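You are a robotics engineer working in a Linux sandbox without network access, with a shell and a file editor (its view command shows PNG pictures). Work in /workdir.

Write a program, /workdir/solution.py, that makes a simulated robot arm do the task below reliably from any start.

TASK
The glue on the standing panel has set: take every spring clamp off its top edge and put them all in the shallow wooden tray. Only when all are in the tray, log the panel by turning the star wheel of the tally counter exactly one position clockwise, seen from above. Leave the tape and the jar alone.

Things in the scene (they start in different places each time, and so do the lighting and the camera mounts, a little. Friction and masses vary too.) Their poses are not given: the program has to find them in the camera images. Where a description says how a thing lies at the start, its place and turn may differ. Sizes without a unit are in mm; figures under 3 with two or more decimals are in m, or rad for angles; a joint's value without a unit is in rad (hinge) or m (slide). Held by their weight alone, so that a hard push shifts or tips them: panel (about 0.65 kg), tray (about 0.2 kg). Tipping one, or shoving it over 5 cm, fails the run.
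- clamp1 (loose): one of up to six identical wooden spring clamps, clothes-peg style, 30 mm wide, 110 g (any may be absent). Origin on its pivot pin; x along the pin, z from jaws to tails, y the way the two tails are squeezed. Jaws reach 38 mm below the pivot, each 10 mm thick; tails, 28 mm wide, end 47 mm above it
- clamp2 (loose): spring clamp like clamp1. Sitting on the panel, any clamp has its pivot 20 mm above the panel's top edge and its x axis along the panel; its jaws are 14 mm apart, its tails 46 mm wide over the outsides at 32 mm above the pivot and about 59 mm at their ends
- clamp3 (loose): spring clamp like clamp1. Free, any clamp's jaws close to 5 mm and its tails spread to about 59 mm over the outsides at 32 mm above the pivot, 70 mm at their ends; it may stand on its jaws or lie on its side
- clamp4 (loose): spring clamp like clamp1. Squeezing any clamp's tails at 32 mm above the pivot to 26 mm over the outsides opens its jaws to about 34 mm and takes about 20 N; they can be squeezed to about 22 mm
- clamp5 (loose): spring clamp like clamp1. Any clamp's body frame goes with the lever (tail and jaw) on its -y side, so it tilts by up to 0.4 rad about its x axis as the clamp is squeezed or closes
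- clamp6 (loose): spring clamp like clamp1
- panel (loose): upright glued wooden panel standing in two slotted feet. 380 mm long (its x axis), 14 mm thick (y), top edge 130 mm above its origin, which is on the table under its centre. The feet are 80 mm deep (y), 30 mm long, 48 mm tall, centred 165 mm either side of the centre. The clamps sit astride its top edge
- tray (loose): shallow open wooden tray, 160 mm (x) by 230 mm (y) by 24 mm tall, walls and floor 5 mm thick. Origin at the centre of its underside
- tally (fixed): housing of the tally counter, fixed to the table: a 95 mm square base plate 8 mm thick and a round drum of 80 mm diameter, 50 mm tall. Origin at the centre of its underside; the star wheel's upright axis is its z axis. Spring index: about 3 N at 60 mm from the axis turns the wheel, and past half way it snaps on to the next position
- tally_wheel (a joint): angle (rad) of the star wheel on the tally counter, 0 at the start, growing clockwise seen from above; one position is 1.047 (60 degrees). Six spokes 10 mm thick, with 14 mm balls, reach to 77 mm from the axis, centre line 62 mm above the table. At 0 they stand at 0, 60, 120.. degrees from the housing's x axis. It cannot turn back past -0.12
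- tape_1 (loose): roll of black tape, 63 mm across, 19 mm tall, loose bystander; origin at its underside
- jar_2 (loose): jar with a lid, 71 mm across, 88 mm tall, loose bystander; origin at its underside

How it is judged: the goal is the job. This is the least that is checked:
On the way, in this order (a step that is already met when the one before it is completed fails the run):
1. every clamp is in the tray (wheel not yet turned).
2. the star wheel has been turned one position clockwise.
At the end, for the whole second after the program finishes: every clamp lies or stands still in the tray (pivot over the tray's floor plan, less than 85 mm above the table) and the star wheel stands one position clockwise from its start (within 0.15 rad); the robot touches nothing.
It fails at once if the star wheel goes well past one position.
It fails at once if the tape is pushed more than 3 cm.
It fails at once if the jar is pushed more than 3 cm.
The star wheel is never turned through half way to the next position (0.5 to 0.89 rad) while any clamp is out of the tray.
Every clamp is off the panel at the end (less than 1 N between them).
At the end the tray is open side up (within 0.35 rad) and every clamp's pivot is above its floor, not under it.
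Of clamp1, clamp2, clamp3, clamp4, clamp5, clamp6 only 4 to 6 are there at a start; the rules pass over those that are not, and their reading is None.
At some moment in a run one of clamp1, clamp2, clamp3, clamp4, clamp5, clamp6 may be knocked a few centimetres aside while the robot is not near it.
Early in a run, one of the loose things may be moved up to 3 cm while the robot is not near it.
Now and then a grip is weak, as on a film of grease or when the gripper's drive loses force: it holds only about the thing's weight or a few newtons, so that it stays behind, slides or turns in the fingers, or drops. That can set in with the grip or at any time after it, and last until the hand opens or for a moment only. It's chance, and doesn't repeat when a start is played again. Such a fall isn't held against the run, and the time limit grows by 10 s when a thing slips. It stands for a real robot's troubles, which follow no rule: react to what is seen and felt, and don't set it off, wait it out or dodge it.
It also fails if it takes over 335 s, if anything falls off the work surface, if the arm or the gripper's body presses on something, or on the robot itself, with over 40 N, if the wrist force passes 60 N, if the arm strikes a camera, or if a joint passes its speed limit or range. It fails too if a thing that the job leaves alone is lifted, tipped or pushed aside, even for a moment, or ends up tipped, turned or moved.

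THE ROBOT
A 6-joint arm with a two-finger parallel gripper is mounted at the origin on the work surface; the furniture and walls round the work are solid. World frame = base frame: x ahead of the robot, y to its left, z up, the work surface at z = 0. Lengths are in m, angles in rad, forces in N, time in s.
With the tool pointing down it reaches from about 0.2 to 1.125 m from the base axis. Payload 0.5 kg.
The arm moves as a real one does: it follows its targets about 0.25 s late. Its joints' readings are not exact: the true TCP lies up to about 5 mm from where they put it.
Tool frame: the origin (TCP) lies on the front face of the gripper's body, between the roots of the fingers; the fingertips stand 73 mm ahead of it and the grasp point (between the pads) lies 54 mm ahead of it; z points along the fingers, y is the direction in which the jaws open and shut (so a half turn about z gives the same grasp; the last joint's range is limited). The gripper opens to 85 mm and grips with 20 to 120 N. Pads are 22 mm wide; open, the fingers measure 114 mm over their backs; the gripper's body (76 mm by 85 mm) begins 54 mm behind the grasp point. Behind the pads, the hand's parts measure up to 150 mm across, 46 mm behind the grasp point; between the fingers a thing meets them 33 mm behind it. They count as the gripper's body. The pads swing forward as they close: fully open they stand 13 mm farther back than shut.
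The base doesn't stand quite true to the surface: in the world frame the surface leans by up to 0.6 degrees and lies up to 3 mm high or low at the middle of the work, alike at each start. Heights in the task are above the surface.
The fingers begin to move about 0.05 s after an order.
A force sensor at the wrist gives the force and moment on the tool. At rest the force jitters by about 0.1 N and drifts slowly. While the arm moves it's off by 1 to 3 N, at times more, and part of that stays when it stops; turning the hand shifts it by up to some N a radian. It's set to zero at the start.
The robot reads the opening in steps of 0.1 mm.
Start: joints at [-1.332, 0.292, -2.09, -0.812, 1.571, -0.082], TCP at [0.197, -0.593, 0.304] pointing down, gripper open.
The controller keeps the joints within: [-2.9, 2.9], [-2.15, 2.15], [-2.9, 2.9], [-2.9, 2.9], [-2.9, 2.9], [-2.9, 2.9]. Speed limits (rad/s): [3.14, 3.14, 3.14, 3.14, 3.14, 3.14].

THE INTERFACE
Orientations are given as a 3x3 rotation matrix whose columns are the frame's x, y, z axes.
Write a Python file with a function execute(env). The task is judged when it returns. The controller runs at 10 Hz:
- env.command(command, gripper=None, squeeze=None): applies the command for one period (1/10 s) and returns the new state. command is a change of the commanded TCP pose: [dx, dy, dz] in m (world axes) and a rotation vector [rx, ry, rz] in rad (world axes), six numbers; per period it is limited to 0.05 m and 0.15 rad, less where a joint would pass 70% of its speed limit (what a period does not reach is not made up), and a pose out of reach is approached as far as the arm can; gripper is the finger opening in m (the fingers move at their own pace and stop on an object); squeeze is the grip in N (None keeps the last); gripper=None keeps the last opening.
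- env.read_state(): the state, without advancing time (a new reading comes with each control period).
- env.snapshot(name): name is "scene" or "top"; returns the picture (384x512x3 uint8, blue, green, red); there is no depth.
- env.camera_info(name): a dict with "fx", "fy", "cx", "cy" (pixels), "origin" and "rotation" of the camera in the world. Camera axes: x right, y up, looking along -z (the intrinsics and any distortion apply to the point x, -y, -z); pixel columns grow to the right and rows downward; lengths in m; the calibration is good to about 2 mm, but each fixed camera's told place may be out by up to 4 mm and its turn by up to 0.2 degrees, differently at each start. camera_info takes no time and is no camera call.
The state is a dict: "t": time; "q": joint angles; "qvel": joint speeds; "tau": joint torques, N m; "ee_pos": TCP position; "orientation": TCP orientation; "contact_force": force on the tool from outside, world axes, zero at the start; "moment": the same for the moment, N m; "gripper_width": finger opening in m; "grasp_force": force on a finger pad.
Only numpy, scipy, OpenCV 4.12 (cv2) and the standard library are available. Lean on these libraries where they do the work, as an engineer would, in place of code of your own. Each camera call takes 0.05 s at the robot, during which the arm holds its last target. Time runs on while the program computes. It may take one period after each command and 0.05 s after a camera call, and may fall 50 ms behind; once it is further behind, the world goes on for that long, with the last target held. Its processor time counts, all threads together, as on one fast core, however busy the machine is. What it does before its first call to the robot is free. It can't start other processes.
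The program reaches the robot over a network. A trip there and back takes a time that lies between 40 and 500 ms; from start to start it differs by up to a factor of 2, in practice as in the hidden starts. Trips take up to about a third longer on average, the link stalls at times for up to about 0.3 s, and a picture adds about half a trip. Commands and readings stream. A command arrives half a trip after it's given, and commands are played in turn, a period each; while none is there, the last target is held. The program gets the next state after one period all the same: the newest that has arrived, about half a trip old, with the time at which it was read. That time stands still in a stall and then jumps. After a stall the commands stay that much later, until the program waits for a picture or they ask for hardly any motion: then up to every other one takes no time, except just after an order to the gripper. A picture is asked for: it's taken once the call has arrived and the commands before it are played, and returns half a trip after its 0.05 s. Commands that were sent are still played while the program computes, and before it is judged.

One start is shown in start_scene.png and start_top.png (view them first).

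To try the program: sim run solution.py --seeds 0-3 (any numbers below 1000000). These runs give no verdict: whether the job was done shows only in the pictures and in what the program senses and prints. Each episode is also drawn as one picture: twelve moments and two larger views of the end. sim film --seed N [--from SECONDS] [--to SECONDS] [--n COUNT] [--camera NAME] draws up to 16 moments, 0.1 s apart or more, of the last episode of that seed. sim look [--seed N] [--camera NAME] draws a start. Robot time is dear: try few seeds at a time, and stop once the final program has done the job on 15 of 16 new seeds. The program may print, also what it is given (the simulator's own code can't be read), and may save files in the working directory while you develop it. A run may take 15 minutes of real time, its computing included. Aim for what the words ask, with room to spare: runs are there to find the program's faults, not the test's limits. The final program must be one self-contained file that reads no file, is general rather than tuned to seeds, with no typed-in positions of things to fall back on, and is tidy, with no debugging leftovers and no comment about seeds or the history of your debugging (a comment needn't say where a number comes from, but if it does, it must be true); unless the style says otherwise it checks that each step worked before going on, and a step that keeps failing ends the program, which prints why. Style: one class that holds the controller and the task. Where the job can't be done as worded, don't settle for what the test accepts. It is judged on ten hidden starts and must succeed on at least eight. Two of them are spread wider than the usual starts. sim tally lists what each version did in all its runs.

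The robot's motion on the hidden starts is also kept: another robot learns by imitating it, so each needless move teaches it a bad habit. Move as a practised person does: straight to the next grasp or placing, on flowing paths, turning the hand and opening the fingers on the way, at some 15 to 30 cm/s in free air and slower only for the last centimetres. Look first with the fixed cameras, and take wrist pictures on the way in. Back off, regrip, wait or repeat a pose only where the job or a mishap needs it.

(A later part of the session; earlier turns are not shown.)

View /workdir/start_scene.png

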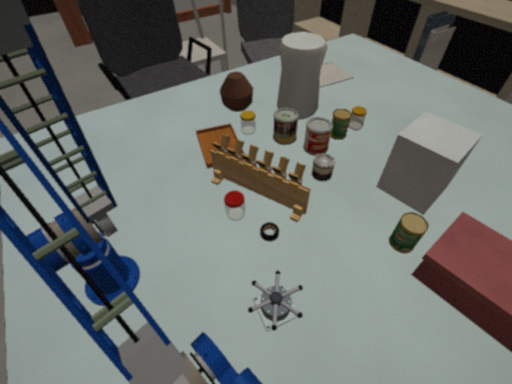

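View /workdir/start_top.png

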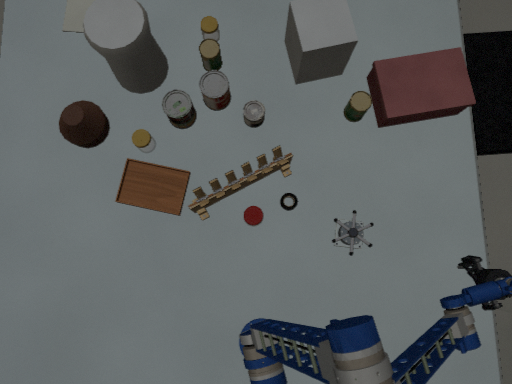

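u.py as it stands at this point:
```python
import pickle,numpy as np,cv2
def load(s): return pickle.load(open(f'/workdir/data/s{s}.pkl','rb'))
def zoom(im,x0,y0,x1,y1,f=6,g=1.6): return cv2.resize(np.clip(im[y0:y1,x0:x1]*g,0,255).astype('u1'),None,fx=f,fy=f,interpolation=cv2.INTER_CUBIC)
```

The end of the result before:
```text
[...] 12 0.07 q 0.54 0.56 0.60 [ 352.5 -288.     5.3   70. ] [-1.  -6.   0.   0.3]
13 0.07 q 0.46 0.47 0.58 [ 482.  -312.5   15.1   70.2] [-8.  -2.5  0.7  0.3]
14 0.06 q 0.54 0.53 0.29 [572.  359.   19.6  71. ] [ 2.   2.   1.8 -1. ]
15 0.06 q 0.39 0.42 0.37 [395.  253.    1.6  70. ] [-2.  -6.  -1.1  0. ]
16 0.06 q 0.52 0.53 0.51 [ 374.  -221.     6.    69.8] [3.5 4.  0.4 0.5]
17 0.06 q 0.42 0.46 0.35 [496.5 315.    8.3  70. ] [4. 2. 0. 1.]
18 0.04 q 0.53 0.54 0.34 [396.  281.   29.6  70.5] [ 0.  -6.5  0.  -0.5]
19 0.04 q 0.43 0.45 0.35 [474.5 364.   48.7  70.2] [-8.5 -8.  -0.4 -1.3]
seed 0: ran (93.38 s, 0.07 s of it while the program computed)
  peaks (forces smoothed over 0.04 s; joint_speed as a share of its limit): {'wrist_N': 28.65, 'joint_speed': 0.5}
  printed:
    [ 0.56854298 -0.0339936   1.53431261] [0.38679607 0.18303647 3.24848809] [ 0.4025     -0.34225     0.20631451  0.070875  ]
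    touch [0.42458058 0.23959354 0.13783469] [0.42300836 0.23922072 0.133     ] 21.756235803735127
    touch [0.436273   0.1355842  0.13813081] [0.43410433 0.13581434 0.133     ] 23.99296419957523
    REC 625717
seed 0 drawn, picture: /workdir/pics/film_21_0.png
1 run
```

View /workdir/pics/film_21_0.png

```bash
cd /workdir; python3 -c "import matplotlib; print(matplotlib.__version__)"; cp data/run_625717.pkl data/exp1.pkl; python3 - <<'E'
from u import *
r=pickle.load(open('data/exp1.pkl','rb'))
np.set_printoptions(precision=1,suppress=True,linewidth=200)
p=np.array([.19693885,-0.59249521,0.30275252])
for c,g,sq,s in r['log']:
  p=p+c[:3]
  if 4.5<s['t']<18 or s['t']>86: print('%.2f'%s['t'],p*1e3,(s['ee_pos']-p)*1e3,g,'%.1f %.1f'%(s['gripper_width']*1e3,s['grasp_force']),s['contact_force'],s['moment']*100)
for n in('top','scene'):
  P=[k[2] for k in r['pics'] if k[0]==n]
  P=[P[i] for i in(1,2,3,4,5,7,12,17,21,23,25,27)]
  cv2.imwrite(f'/tmp/{n}.png',np.vstack([np.hstack(P[i:i+4]) for i in(0,4,8)]))
E
```

View /tmp/top.png

View /tmp/scene.png

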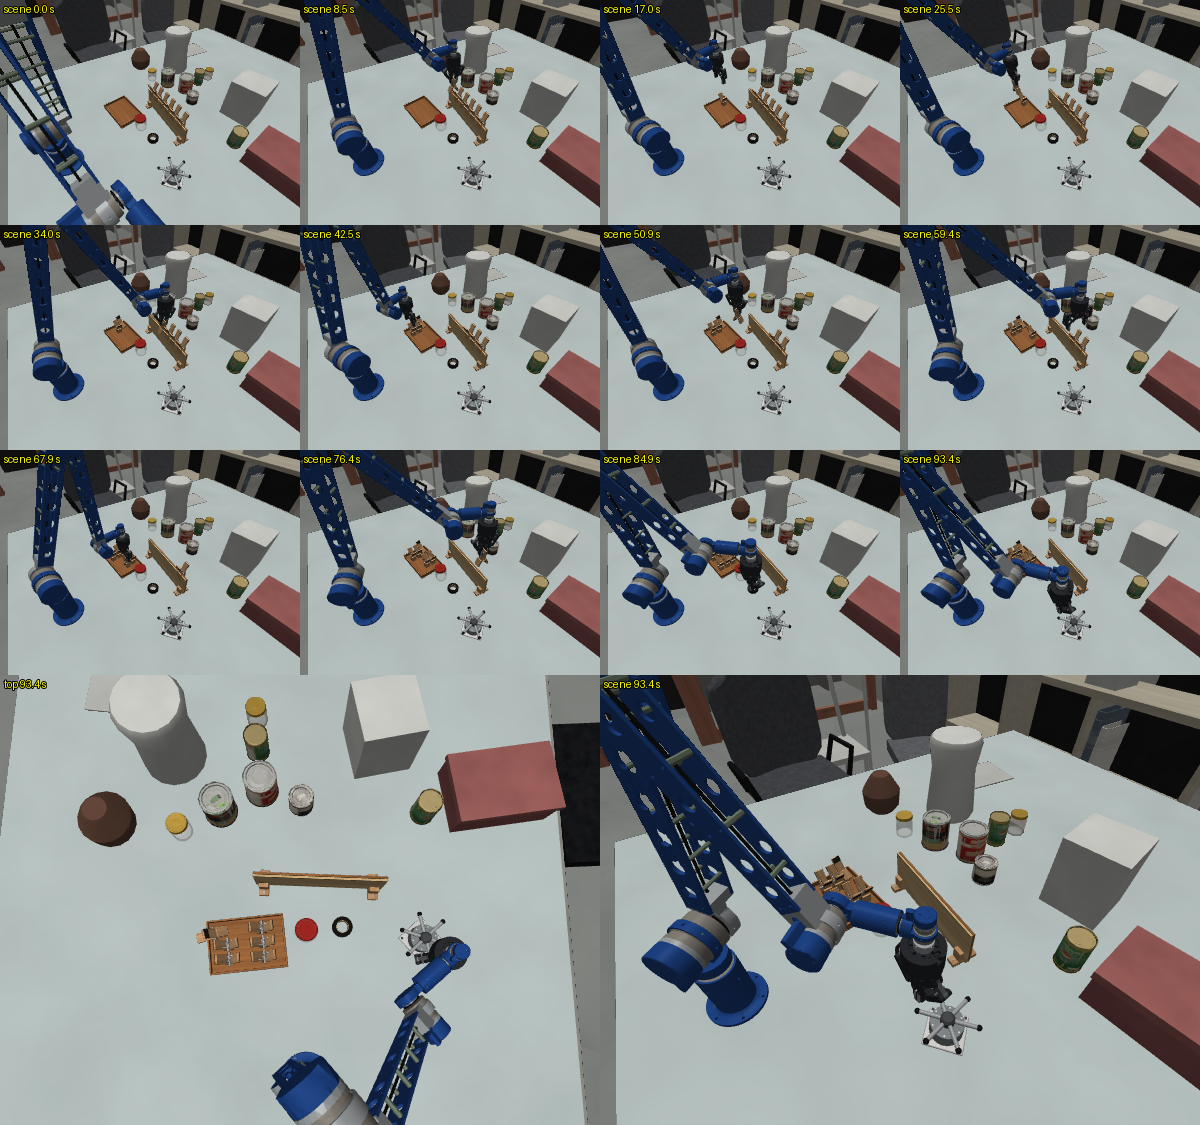

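```text
4.97 [573.7 106.6 293.9] [-0.3 -1.5  3.1] None 84.9 0.0 [ 1.3 -0.6 -0.4] [ 0.3 -4.  -0.3]
5.08 [573.7 106.6 288.4] [-0.1 -1.1  8.5] None 84.9 0.0 [ 1.4 -0.6 -0.3] [-0.3 -5.3 -0.3]
5.17 [573.7 106.6 280.4] [-0.  -0.9 15.6] None 84.9 0.0 [ 0.9 -0.9 -0. ] [-0.6 -4.2  0.2]
5.28 [573.7 106.6 271. ] [ 1.1 -0.7 23.4] None 84.9 0.0 [ 1.1 -0.8  0.1] [-0.7 -4.4 -0.2]
5.38 [573.7 106.6 261. ] [ 3.1 -0.5 30.2] None 84.9 0.0 [ 1.5 -0.1  0.5] [ 0.5 -7.   0.5]
5.47 [573.7 106.6 251.6] [ 2.6 -0.5 32.2] None 84.9 0.0 [ 1.2 -0.4  0.2] [ 0.9 -5.   0.1]
5.58 [573.7 106.6 243.6] [ 1.6 -0.5 30.8] None 84.9 0.0 [ 1.  -0.4  0.1] [ 0.1 -4.9 -0.2]
5.67 [573.7 106.6 238.1] [ 1.  -0.6 26.7] None 84.9 0.0 [ 1.8 -0.4  0.3] [ 0.  -4.9  0.1]
5.78 [573.7 106.6 236. ] [ 0.6 -0.6 19.8] None 84.9 0.0 [ 1.3 -0.8  0.1] [-0.2 -3.9  0.5]
5.88 [573.7 106.6 236. ] [ 0.4 -0.6 12.3] None 84.9 0.0 [ 1.4 -0.8  0.1] [-0.7 -5.2 -0.8]
5.97 [573.7 106.6 236. ] [ 0.2 -0.6  7. ] None 84.9 0.0 [ 1.4 -0.6  0. ] [-0.2 -4.6  0.2]
6.08 [573.7 106.6 236. ] [ 0.2 -0.6  4. ] None 84.9 0.0 [ 1.2 -0.2 -0.1] [ 0.1 -5.   0.3]
6.17 [573.7 106.6 236. ] [ 0.2 -0.6  2.7] 0.0 84.9 0.0 [ 1.2 -0.4 -0. ] [-0.8 -4.9  0.3]
6.28 [573.7 106.6 236. ] [ 0.3 -0.7  2.1] 0.0 78.4 0.0 [ 1.2 -0.4 -0. ] [ 0.3 -4.1 -0.1]
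6.38 [573.7 106.6 236. ] [ 0.2 -0.6  1.7] 0.0 64.6 0.0 [ 1.5 -0.2 -0.4] [-0.2 -5.  -0. ]
6.47 [573.7 106.6 236. ] [-0.  -0.7  1.4] 0.0 49.9 9.0 [ 1.2  0.2 -0.8] [ 1.5 -5.5 -0.1]
6.58 [573.7 106.6 236. ] [-0.1 -0.7  1. ] 0.0 34.3 12.2 [ 1.2 -0.4 -1.3] [-0.2 -5.  -0.4]
6.67 [573.7 106.6 236. ] [-0.  -0.7  1. ] 0.0 20.4 35.0 [ 1.1 -0.1 -1.1] [ 4.  -3.5 -0.2]
6.78 [573.7 106.6 236. ] [-0.  -0.7  1. ] 0.0 20.4 35.0 [ 1.3 -0.5 -1.1] [-0.2 -3.9 -0.1]
6.88 [573.7 106.6 236. ] [-0.  -0.7  1. ] 0.0 20.4 35.0 [ 1.2 -0.5 -1.2] [ 0.1 -4.9  0.7]
6.97 [573.7 106.6 236. ] [-0.  -0.7  1. ] 0.0 20.4 35.0 [ 1.3 -0.2 -1.2] [ 0.2 -4.2  0.4]
7.08 [573.7 106.6 236. ] [-0.  -0.7  1. ] 0.0 20.4 35.0 [ 1.3 -0.3 -1.1] [-0.3 -4.4  1.1]
7.17 [573.7 106.6 236. ] [-0.  -0.7  1. ] 0.0 20.4 35.0 [ 1.2 -0.1 -1.4] [ 0.4 -4.7  0.6]
7.28 [573.7 106.6 236. ] [-0.  -0.7  1. ] 0.0 20.4 35.0 [ 1.4 -0.2 -1.3] [ 0.2 -4.9  0.8]
7.75 [573.7 106.6 238. ] [-0.  -0.7 -1. ] None 20.4 35.0 [ 1.2 -0.3 -1.3] [-0.1 -4.1  0.3]
7.85 [573.7 106.6 243.4] [-0.  -0.7 -6.4] None 20.4 35.0 [ 1.2 -0.4 -1.2] [-0.  -5.2 -0.1]
7.95 [573.7 106.6 251.6] [ -0.   -0.7 -14.6] None 20.4 35.0 [ 1.4 -0.2 -1.2] [ 0.3 -4.5 -0.1]
8.05 [573.7 106.6 261.9] [ -1.   -0.8 -25.7] None 20.4 34.9 [ 1.3 -0.  -2.3] [-0.8 -5.6 -0.2]
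8.15 [573.7 106.6 273.6] [ -2.2  -0.9 -34.5] None 20.4 34.9 [ 0.6 -0.5 -1.8] [-0. -3.  1.]
8.25 [573.7 106.6 286. ] [ -1.5  -0.8 -38.1] None 20.4 35.0 [ 1.4 -0.8 -1.3] [-0.  -5.4  0.1]
8.35 [573.7 106.6 298.4] [ -0.4  -0.7 -39. ] None 20.4 35.0 [ 0.8 -1.1 -0.8] [-0.4 -4.9 -0.2]
8.45 [573.7 106.6 310.1] [  0.1  -0.7 -38.4] None 20.4 35.0 [ 0.8 -0.4 -0.9] [ 0.7 -5.5 -0.3]
8.55 [573.7 106.6 320.4] [  0.3  -0.6 -36.3] None 20.4 35.0 [ 1.3 -0.6 -1.5] [ 0.1 -5.1  0.5]
8.65 [573.7 106.6 328.6] [  0.4  -0.6 -32.5] None 20.4 35.0 [ 1.3 -1.5 -1.8] [-0.  -4.8 -0.4]
8.75 [573.7 106.6 334. ] [  0.5  -0.6 -26.6] None 20.4 35.0 [ 1.8 -0.2 -1.1] [-0.8 -5.5  0.2]
8.85 [573.7 106.6 336. ] [  0.5  -0.6 -18.5] None 20.4 35.0 [ 0.9 -0.2 -1.5] [-0.4 -4.1 -0.1]
8.95 [572.8 107.3 335.7] [  1.3  -1.4 -10.2] None 20.4 35.0 [ 0.4 -0.7 -1.1] [-0.9 -4.7  0.3]
9.05 [570.5 109.4 334.8] [ 3.6 -3.5 -3.8] None 20.4 35.0 [ 1.  -0.8 -1. ] [-0.3 -4.8  0.2]
9.15 [566.7 112.7 333.4] [ 6.9 -6.4  0.5] None 20.4 35.0 [ 1.5 -0.5 -1. ] [-0.9 -5.5  1. ]
9.25 [561.6 117.2 331.6] [11.  -9.7  3.7] None 20.4 35.0 [ 1.2 -0.5 -1. ] [-1.1 -4.5  0.4]
9.35 [555.4 122.6 329.3] [ 16.5 -13.    7.5] None 20.4 35.0 [ 1.6 -0.5 -1.4] [-0.8 -5.  -0.2]
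9.45 [548.3 128.9 326.7] [ 20.8 -16.2   9.9] None 20.4 35.0 [ 1.3 -0.3 -0.7] [-1.  -4.1 -1. ]
9.55 [540.3 135.9 323.8] [ 24.  -19.1  11.1] None 20.4 35.0 [ 1.1 -0.3 -1.3] [ 0.1 -2.8 -0.3]
9.65 [531.7 143.5 320.7] [ 27.2 -21.9  12.3] None 20.4 35.0 [ 1.1 -0.8 -0.9] [-0.5 -2.  -0.4]
9.75 [522.5 151.6 317.3] [ 30.7 -24.8  13.6] None 20.4 35.0 [ 0.3 -0.6 -1.1] [ 0.2 -1.9 -0.6]
9.85 [513.  160.  313.8] [ 33.5 -27.2  14.7] None 20.4 35.0 [ 0.1 -0.  -0.6] [ 0.3 -1.7 -0.3]
9.95 [503.3 168.6 310.3] [ 35.6 -28.9  15.4] None 20.4 35.0 [-0.5  0.4 -1.4] [ 0.5  0.2 -0.8]
10.05 [493.4 177.2 306.7] [ 36.9 -30.   15.8] None 20.4 35.0 [-0.7  0.8 -1.5] [2.1 1.4 0.1]
10.15 [483.7 185.8 303.2] [ 37.7 -30.5  16.1] None 20.4 35.0 [-1.   0.9 -1.8] [0.6 2.  0.3]
10.25 [474.2 194.2 299.7] [ 37.9 -30.6  16.1] None 20.4 35.0 [-2.6  0.3 -0.9] [1.2 4.9 0.6]
10.35 [465.  202.2 296.3] [ 37.4 -30.1  15.9] None 20.4 35.0 [-1.8 -0.9 -1.7] [-0.1  6.7  0.9]
10.45 [456.4 209.8 293.2] [ 36.5 -29.2  15.6] None 20.4 35.0 [-2.5  0.4 -1.6] [1.1 8.3 1.2]
10.55 [448.4 216.8 290.3] [ 35.  -27.8  15. ] None 20.4 35.0 [-2.2 -0.5 -0.7] [0.  9.3 0.8]
10.65 [441.3 223.1 287.7] [ 32.9 -26.   14.2] None 20.4 35.0 [-2.6 -1.1 -0.5] [-1.4 10.1  1.7]
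10.75 [435.1 228.6 285.4] [ 30.2 -23.7  13.3] None 20.4 35.0 [-3.6 -1.5 -0.5] [-1.2 11.4  0.9]
10.85 [430.  233.  283.6] [ 27.1 -20.9  12.1] None 20.4 35.0 [-4.  -1.7 -1.7] [-1.8 13.2  2.6]
10.95 [426.2 236.4 282.2] [ 23.3 -17.6  10.7] None 20.4 35.0 [-3.2 -1.7 -1.2] [-2.7 13.5  2.5]
11.05 [423.8 238.5 281.3] [ 19.  -13.9   9.1] None 20.4 35.0 [-3.2 -1.3 -1.1] [-4.  13.7  3.1]
11.15 [423.  239.2 281. ] [14.2 -9.7  7.4] None 20.4 35.0 [-4.6 -1.6 -1.6] [-4.1 14.3  3.5]
11.25 [423.  239.2 275.2] [ 9.7 -5.8 11.6] None 20.4 35.0 [-4.3 -1.7 -1.1] [-4.6 15.6  3.7]
11.35 [423.  239.2 259.9] [ 6.4 -3.1 25.8] None 20.4 35.0 [-4.6 -2.  -1. ] [-3.8 15.   3.7]
11.45 [423.  239.2 238.3] [ 3.8 -1.8 46.3] None 20.4 35.0 [-4.5 -2.2 -1.6] [-5.6 15.5  4.9]
11.55 [423.  239.2 213.5] [ 2.4 -1.  67.2] None 20.4 35.0 [-4.3 -2.1 -0.2] [-6.5 16.1  3.8]
11.65 [423.  239.2 188.7] [ 1.9 -0.6 80.3] None 20.4 35.0 [-4.2 -2.2  0.1] [-5.9 16.2  3.5]
11.75 [423.  239.2 167.1] [ 2.2 -0.2 84.9] None 20.4 35.0 [-4.1 -3.2 -0.5] [-6.9 15.6  4.1]
11.85 [423.  239.2 151.8] [ 2.6  0.1 79.5] None 20.4 35.0 [-4.8 -2.8 -0.4] [-7.3 15.4  3. ]
11.95 [423.  239.2 146. ] [ 2.9  0.3 63.1] None 20.4 35.0 [-3.2 -2.8 -1.7] [-6.8 13.9  3.9]
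12.05 [423.  239.2 146. ] [ 2.8  0.2 42.3] None 20.4 35.0 [-4.4 -2.  -2.3] [-5.8 14.4  3.2]
12.15 [423.  239.2 146. ] [ 2.3  0.  25.8] None 20.4 35.0 [-3.7 -2.4 -1.9] [-6.8 13.8  3.5]
12.25 [423.  239.2 146. ] [ 1.9 -0.1 15.3] None 20.4 35.0 [-4.3 -1.7 -1.5] [-6.4 15.5  4.1]
12.35 [423.  239.2 146. ] [ 1.5 -0.2  9.3] None 20.4 35.0 [-4.1 -1.9 -1.5] [-5.5 15.2  4. ]
12.45 [423.  239.2 146. ] [ 1.  -0.4  5.7] None 20.4 35.0 [-4.8 -2.2 -1. ] [-7.  15.9  4.3]
12.95 [423.  239.2 145. ] [ 0.3 -0.7  2.4] None 20.4 35.0 [-4.4 -2.2 -1.1] [-6.4 14.1  3.9]
13.05 [423.  239.2 144. ] [ 0.2 -0.7  3.2] None 20.4 35.0 [-4.2 -2.3 -1. ] [-6.9 14.7  4.2]
13.15 [423.  239.2 143. ] [ 0.2 -0.7  3.9] None 20.4 35.0 [-4.  -2.3 -1. ] [-6.3 14.2  4.2]
13.25 [423.  239.2 142. ] [ 0.2 -0.7  4.2] None 20.4 35.0 [-4.3 -2.2 -0.9] [-6.1 14.5  3.9]
13.35 [423.  239.2 141. ] [ 0.2 -0.7  4.3] None 20.4 35.0 [-4.3 -2.3 -0.9] [-5.7 14.4  3.4]
13.45 [423.  239.2 140. ] [ 0.2 -0.7  4.4] None 20.4 35.0 [-4.6 -2.  -0.8] [-6.1 14.4  3.7]
13.55 [423.  239.2 139. ] [ 0.2 -0.7  4.4] None 20.4 35.0 [-4.5 -2.1 -1.1] [-6.  14.9  3.7]
13.65 [423.  239.2 138. ] [ 0.2 -0.7  4.4] None 20.4 35.0 [-4.5 -2.1 -1.2] [-7.5 14.6  3.6]
13.75 [423.  239.2 137. ] [ 0.2 -0.7  4.4] None 20.4 35.0 [-4.6 -2.2 -1. ] [-6.6 13.6  3.8]
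13.85 [423.  239.2 136. ] [ 0.1 -0.5  4.5] None 20.4 35.0 [-4.4 -2.2 -1. ] [-5.8 14.2  3.5]
13.95 [423.  239.2 135. ] [ 0.  -0.4  4.5] None 20.4 35.0 [-4.8 -2.1 -0.9] [-6.2 14.9  4. ]
14.05 [423.  239.2 134. ] [ 0.  -0.4  4.5] None 20.4 35.0 [-5.  -2.2  0.2] [-7.4 20.   4.2]
14.15 [423.  239.2 133. ] [ 0.4 -0.2  5.2] None 20.4 35.2 [-6.1 -2.9  6.8] [-16.6  52.1   6.7]
14.25 [423.  239.2 133. ] [0.8 0.  5. ] None 20.4 35.4 [-7. -4. 12.] [-26.5  77.    9.1]
14.35 [423.  239.2 133. ] [1.2 0.2 4.9] None 20.4 35.5 [-8.1 -4.8 16.8] [-37.1 106.1  10.1]
14.45 [423.  239.2 133. ] [1.5 0.4 4.9] None 20.4 35.6 [-8.5 -4.8 18.6] [-38.1 112.1  10.5]
14.55 [423.  239.2 133. ] [1.6 0.4 4.8] None 20.4 35.7 [-9.5 -5.5 20.8] [-54.4 137.2  11.7]
14.65 [423.  239.2 133. ] [1.7 0.5 4.8] 0.08 20.4 35.6 [-8.3 -4.6 19.1] [-32.  107.8  10. ]
14.75 [423.  239.2 133. ] [1.9 0.6 4.8] 0.08 27.6 10.7 [-5.  -1.8 14.8] [13.1 23.9  4.1]
14.85 [423.  239.2 133. ] [1.4 0.4 3.6] 0.08 42.5 9.5 [-4.5 -2.6 -1. ] [-9.1 13.7  4.5]
14.95 [423.  239.2 133. ] [ 0.3 -0.1  1.8] 0.08 57.3 6.1 [-4.6 -2.4 -1.4] [-7.8 15.8  4.6]
15.05 [423.  239.2 133. ] [ 0.  -0.2  1.1] 0.08 71.6 0.0 [-4.4 -2.4  0. ] [-7.3 15.5  3.2]
15.15 [423.  239.2 133. ] [ 0.  -0.2  1.1] 0.08 79.9 0.0 [-4.7 -2.2  0.1] [-6.2 14.4  3.9]
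15.25 [423.  239.2 133. ] [-0.1 -0.3  0.9] 0.08 79.9 0.0 [-4.3 -2.1  0.3] [-6.3 14.8  3.7]
15.35 [423.  239.2 133. ] [-0.2 -0.3  0.9] 0.08 79.9 0.0 [-4.4 -2.5  0.2] [-7. 15.  4.]
15.45 [423.  239.2 133. ] [-0.2 -0.4  0.8] 0.08 79.9 0.0 [-4.2 -2.1  0.1] [-7.  14.3  3.6]
15.55 [423.  239.2 133. ] [-0.2 -0.4  0.8] 0.08 79.9 0.0 [-4.4 -2.5 -0.1] [-6.6 15.1  4.1]
16.02 [423.  239.2 138.4] [-0.2 -0.5 -4.6] None 79.9 0.0 [-4.2 -2.5  0.1] [-7.  14.   3.5]
16.12 [423.  239.2 152.9] [ -0.3  -0.5 -19.3] None 79.9 0.0 [-4.1 -2.2 -0.1] [-6.2 13.9  4.3]
16.23 [423.  239.2 174. ] [ -1.4  -1.  -41. ] None 79.9 0.0 [-4.3 -2.4 -0.9] [-5.6 14.8  4.5]
16.32 [423.  239.2 198.9] [ -2.6  -1.5 -60.7] None 79.9 0.0 [-4.1 -2.3 -0.6] [-4.8 13.7  4.4]
16.40 [423.  239.2 225.1] [ -3.8  -2.  -78.4] None 79.9 0.0 [-5.4 -2.9 -0.4] [-7.1 16.6  3.6]
16.52 [423.  239.2 250. ] [ -3.7  -2.  -82.2] None 79.9 0.0 [-4.5 -1.6 -0. ] [-6.9 13.4  3.9]
16.62 [423.  239.2 271.1] [ -2.9  -1.6 -82.2] None 79.9 0.0 [-4.3 -2.  -0.5] [-5.3 13.8  4.1]
16.72 [423.  239.2 285.6] [ -2.5  -1.5 -76.7] None 79.9 0.0 [-4.5 -1.3 -0.1] [-6.2 14.1  4. ]
16.82 [423.  239.2 291. ] [ -2.1  -1.3 -58.4] None 79.9 0.0 [-3.9 -1.7  0.9] [-5.9 13.7  4.2]
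16.93 [424.2 237.7 291. ] [ -3.1   0.3 -38.6] 0.085 79.9 0.0 [-3.8 -2.4  0.1] [-6.7 12.7  3.8]
17.02 [427.6 233.4 291.2] [ -6.6   4.6 -23.6] 0.085 84.1 0.0 [-4.6 -2.2  1.3] [-5.3 15.   4.5]
17.12 [433.  226.6 291.3] [-12.1  11.3 -14.3] 0.085 84.9 0.0 [-4.8 -1.8  1. ] [-5.2 16.5  3.3]
17.23 [440.  217.6 291.6] [-17.4  19.1  -8.3] 0.085 84.9 0.0 [-4.5 -2.4 -0.1] [-5.7 15.3  4.1]
17.32 [448.5 206.8 291.9] [-22.4  26.4  -4.9] 0.085 84.9 0.0 [-4.9 -2.  -0.1] [-5.6 15.6  4. ]
17.43 [458.1 194.5 292.2] [-27.6  32.9  -3.8] 0.085 84.9 0.0 [-5.  -2.2 -0.7] [-5.5 16.1  4.4]
17.52 [468.7 181.1 292.5] [-32.1  38.6  -2.7] 0.085 84.9 0.0 [-4.7 -1.6 -0.9] [-7.3 16.4  4.8]
17.62 [479.9 166.8 292.9] [-35.9  43.3  -1.1] 0.085 84.9 0.0 [-4.5 -2.1 -0.8] [-8.  16.1  4.7]
17.73 [491.4 152.1 293.3] [-38.7  46.9   1.1] 0.085 84.9 0.0 [-5.8 -3.2  0.1] [-9.9 17.1  5.1]
17.82 [503.2 137.1 293.7] [-40.6  49.5   2.2] 0.085 84.9 0.0 [-4.2 -3.8  0.2] [-11.   16.5   5. ]
17.93 [514.8 122.4 294.1] [-41.6  50.9   2.5] 0.085 84.9 0.0 [-4.8 -3.2  0.3] [-13.4  16.3   5.3]
86.03 [ 355.6 -384.3  251.8] [ 1.3 -0.9 33.2] None 0.0 0.0 [-4.7 -2.1  0.2] [-7.  14.6  4.1]
86.12 [ 355.6 -384.3  237.5] [ 2.2 -2.7 41.2] None 0.0 0.0 [-4.4 -2.6 -0.3] [-9.9 15.   4.3]
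86.22 [ 355.6 -384.3  222.3] [ 1.7 -2.2 45.6] None 0.0 0.0 [-4.4 -1.8  0.2] [-7.  15.1  3.6]
86.33 [ 355.6 -384.3  206.5] [ 1.5 -2.  49.1] None 0.0 0.0 [-3.9 -1.8  0.4] [-7.2 14.8  2.9]
86.42 [ 355.6 -384.3  190.7] [ 1.6 -2.2 51.4] None 0.0 0.0 [-4.4 -1.8  0.9] [-7.7 14.8  4. ]
86.53 [ 355.6 -384.3  175.5] [ 1.6 -2.3 52.2] None 0.0 0.0 [-4.7 -2.5  0.2] [-8.  15.6  4.6]
86.62 [ 355.6 -384.3  161.2] [ 1.7 -2.4 51.3] None 0.0 0.0 [-4.3 -2.4  0.3] [-7.7 15.4  3.7]
86.72 [ 355.6 -384.3  148.4] [ 1.7 -2.4 48.8] None 0.0 0.0 [-4.  -2.8 -0.1] [-6.6 15.3  3.4]
86.83 [ 355.6 -384.3  137.6] [ 1.7 -2.4 44.7] None 0.0 0.0 [-5.1 -2.   0.1] [-8.2 15.5  4.4]
86.92 [ 355.6 -384.3  129.3] [ 1.6 -2.4 38.9] None 0.0 0.0 [-4.8 -2.7  0.4] [-7.7 15.5  4.3]
87.03 [ 355.6 -384.3  123.9] [ 1.5 -2.3 31.4] None 0.0 0.0 [-4.8 -2.9  0. ] [-7.6 15.9  3.8]
87.12 [ 355.6 -384.3  122. ] [ 1.4 -2.1 22.3] None 0.0 0.0 [-4.3 -2.5  0.3] [-7.8 13.7  4.2]
87.22 [ 355.6 -384.3  122. ] [ 1.1 -1.7 13.6] None 0.0 0.0 [-4.7 -2.3  0.3] [-7.9 15.7  4. ]
87.33 [ 355.6 -384.3  122. ] [ 0.7 -1.2  7.7] None 0.0 0.0 [-4.7 -2.2 -0.1] [-7.4 15.   4.1]
87.42 [ 355.6 -384.3  122. ] [ 0.4 -0.9  4.4] None 0.0 0.0 [-4.7 -2.4 -0.1] [-7.6 14.7  4. ]
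87.89 [ 353.5 -381.9  122. ] [ 2.3 -3.1  1.5] None 0.0 0.0 [-4.4 -2.7  0.1] [-7.6 15.   3.9]
87.98 [ 351.6 -379.4  122. ] [ 4.1 -5.5  1.4] None 0.0 0.0 [-4.5 -2.6  0.1] [-8.6 15.   4.7]
88.09 [ 349.8 -376.8  122. ] [ 5.1 -7.2  1.2] None 0.0 0.0 [-4.4 -2.6 -0.2] [-8.1 14.6  3.7]
88.19 [ 348.1 -374.1  122. ] [ 5.4 -8.1  0.7] None 0.0 0.0 [-4.2 -2.4 -0.3] [-7.8 15.7  3.6]
88.29 [ 346.6 -371.3  122. ] [ 5.3 -8.6  0.1] None 0.0 0.0 [-4.3 -2.9 -0. ] [-9.2 14.4  4.2]
88.39 [ 345.2 -368.5  122. ] [ 4.8 -9.1 -0.6] None 0.0 0.0 [-4.7 -2.7  0.2] [-8.3 14.4  3.8]
88.49 [ 344.  -365.6  122. ] [ 4.3 -9.6 -1.1] None -0.0 0.6 [-3.  -3.   0.2] [-21.3  -9.    3.3]
88.59 [ 342.9 -362.7  122. ] [  4.2 -11.   -1.2] None -0.0 1.1 [-2.3 -3.9  0.6] [-39.7 -27.8   1.3]
88.69 [ 342.  -359.7  122. ] [  3.3 -11.5  -1.1] None -0.0 1.0 [-2.  -4.  -0.3] [-39.8 -24.1   0.4]
88.79 [ 341.2 -356.6  122. ] [  1.9 -11.7  -0.6] None -0.0 0.9 [-3.1 -4.7 -0.2] [-39.3 -13.7   0.9]
88.89 [ 340.5 -353.5  122. ] [  1.3 -11.6   0. ] None -0.0 0.8 [-3.5 -4.2 -0.9] [-37.3  -5.8   1.6]
88.99 [ 340.  -350.4  122. ] [  1.1 -11.4   0.5] None -0.0 0.7 [-3.7 -3.9 -0.7] [-34.7   1.5   2.6]
89.09 [ 339.7 -347.3  122. ] [  1.1 -11.1   0.8] None -0.0 0.6 [-4.3 -4.2 -0.5] [-32.1   4.    2.7]
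89.19 [ 339.5 -344.1  122. ] [  1.  -11.    1.1] None -0.0 0.5 [-4.2 -3.3 -0.2] [-29.7   4.1   2.8]
89.29 [ 339.5 -341.   122. ] [  0.9 -10.9   1.2] None -0.0 0.5 [-3.7 -3.7  0.1] [-27.1   3.2   2.2]
89.39 [ 339.7 -337.8  122. ] [  0.5 -10.8   1.2] None -0.0 0.4 [-4.1 -2.9  0.2] [-23.6   5.5   3.5]
89.49 [ 340.  -334.7  122. ] [ -0.  -10.8   1.2] None -0.0 0.3 [-4.2 -3.   0.4] [-21.1   7.7   3. ]
89.59 [ 340.4 -331.6  122. ] [ -0.5 -10.7   1.2] None -0.0 0.3 [-4.1 -3.   0.4] [-18.9   9.6   3. ]
89.69 [ 341.  -328.5  122. ] [ -1.1 -10.6   1.1] None -0.0 0.2 [-4.4 -2.8  0.2] [-16.8  11.4   4.1]
89.79 [ 341.8 -325.4  122. ] [ -1.7 -10.5   1.1] None -0.0 0.1 [-4.3 -2.9  0.3] [-15.5  12.9   4.8]
89.89 [ 342.7 -322.4  122. ] [ -2.2 -10.4   1. ] None -0.0 0.1 [-4.  -2.9  0.4] [-11.5  14.2   3.8]
89.99 [ 343.8 -319.5  122. ] [ -2.7 -10.3   1. ] None -0.0 0.0 [-4.2 -2.6  0. ] [-9.8 15.3  4.1]
90.09 [ 343.8 -319.5  122. ] [-1.9 -7.3  1.1] None 0.0 0.0 [-4.5 -2.5  0.1] [-7.3 14.9  4.7]
90.19 [ 343.8 -319.5  122. ] [-1.1 -4.5  1.1] None 0.0 0.0 [-4.4 -2.4 -0. ] [-7.4 14.8  4.3]
90.29 [ 343.8 -319.5  122. ] [-0.5 -2.6  1.1] None 0.0 0.0 [-4.5 -2.5 -0.2] [-7.6 14.7  3.8]
90.39 [ 343.8 -319.5  122. ] [-0.2 -1.6  1.2] None 0.0 0.0 [-4.6 -2.6  0.1] [-7.4 14.9  4.5]
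90.49 [ 343.8 -319.5  122. ] [ 0.  -1.1  1.2] None 0.0 0.0 [-4.6 -2.5 -0.1] [-8.  15.5  3.6]
90.97 [ 343.8 -319.5  127.7] [ 0.1 -0.7 -4.5] None 0.0 0.0 [-4.6 -2.4 -0.1] [-7.8 15.2  3.8]
91.07 [ 343.8 -319.5  142.6] [  0.2  -0.7 -19.1] None 0.0 0.0 [-4.4 -2.6 -0.5] [-8.  15.9  4.2]
91.17 [ 343.8 -319.5  163.8] [  0.2  -0.8 -37.6] None 0.0 0.0 [-4.3 -2.2 -0.1] [-7.7 15.5  4.7]
91.27 [ 343.8 -319.5  188. ] [ -0.6   0.2 -55.5] None 0.0 0.0 [-4.5 -2.4 -0.2] [-8.3 14.5  4.1]
91.37 [ 343.8 -319.5  212.2] [ -1.9   1.6 -67.8] None 0.0 0.0 [-3.9 -1.6 -0.3] [-6.6 15.7  3.8]
91.47 [ 343.8 -319.5  233.4] [ -2.1   1.8 -71.8] None 0.0 0.0 [-3.8 -2.5 -0.1] [-8.5 14.6  4.8]
91.57 [ 343.8 -319.5  248.3] [ -1.7   1.4 -66.1] None 0.0 0.0 [-4.4 -2.4 -0.5] [-8.2 14.2  3.6]
91.67 [ 343.8 -319.5  254. ] [ -1.4   1.1 -50.6] None 0.0 0.0 [-4.7 -2.2  0.5] [-7.6 15.4  4.2]
Traceback (most recent call last):
  File "<string>", line 1, in <module>
    import matplotlib; print(matplotlib.__version__)
    ^^^^^^^^^^^^^^^^^
ModuleNotFoundError: No module named 'matplotlib'
```

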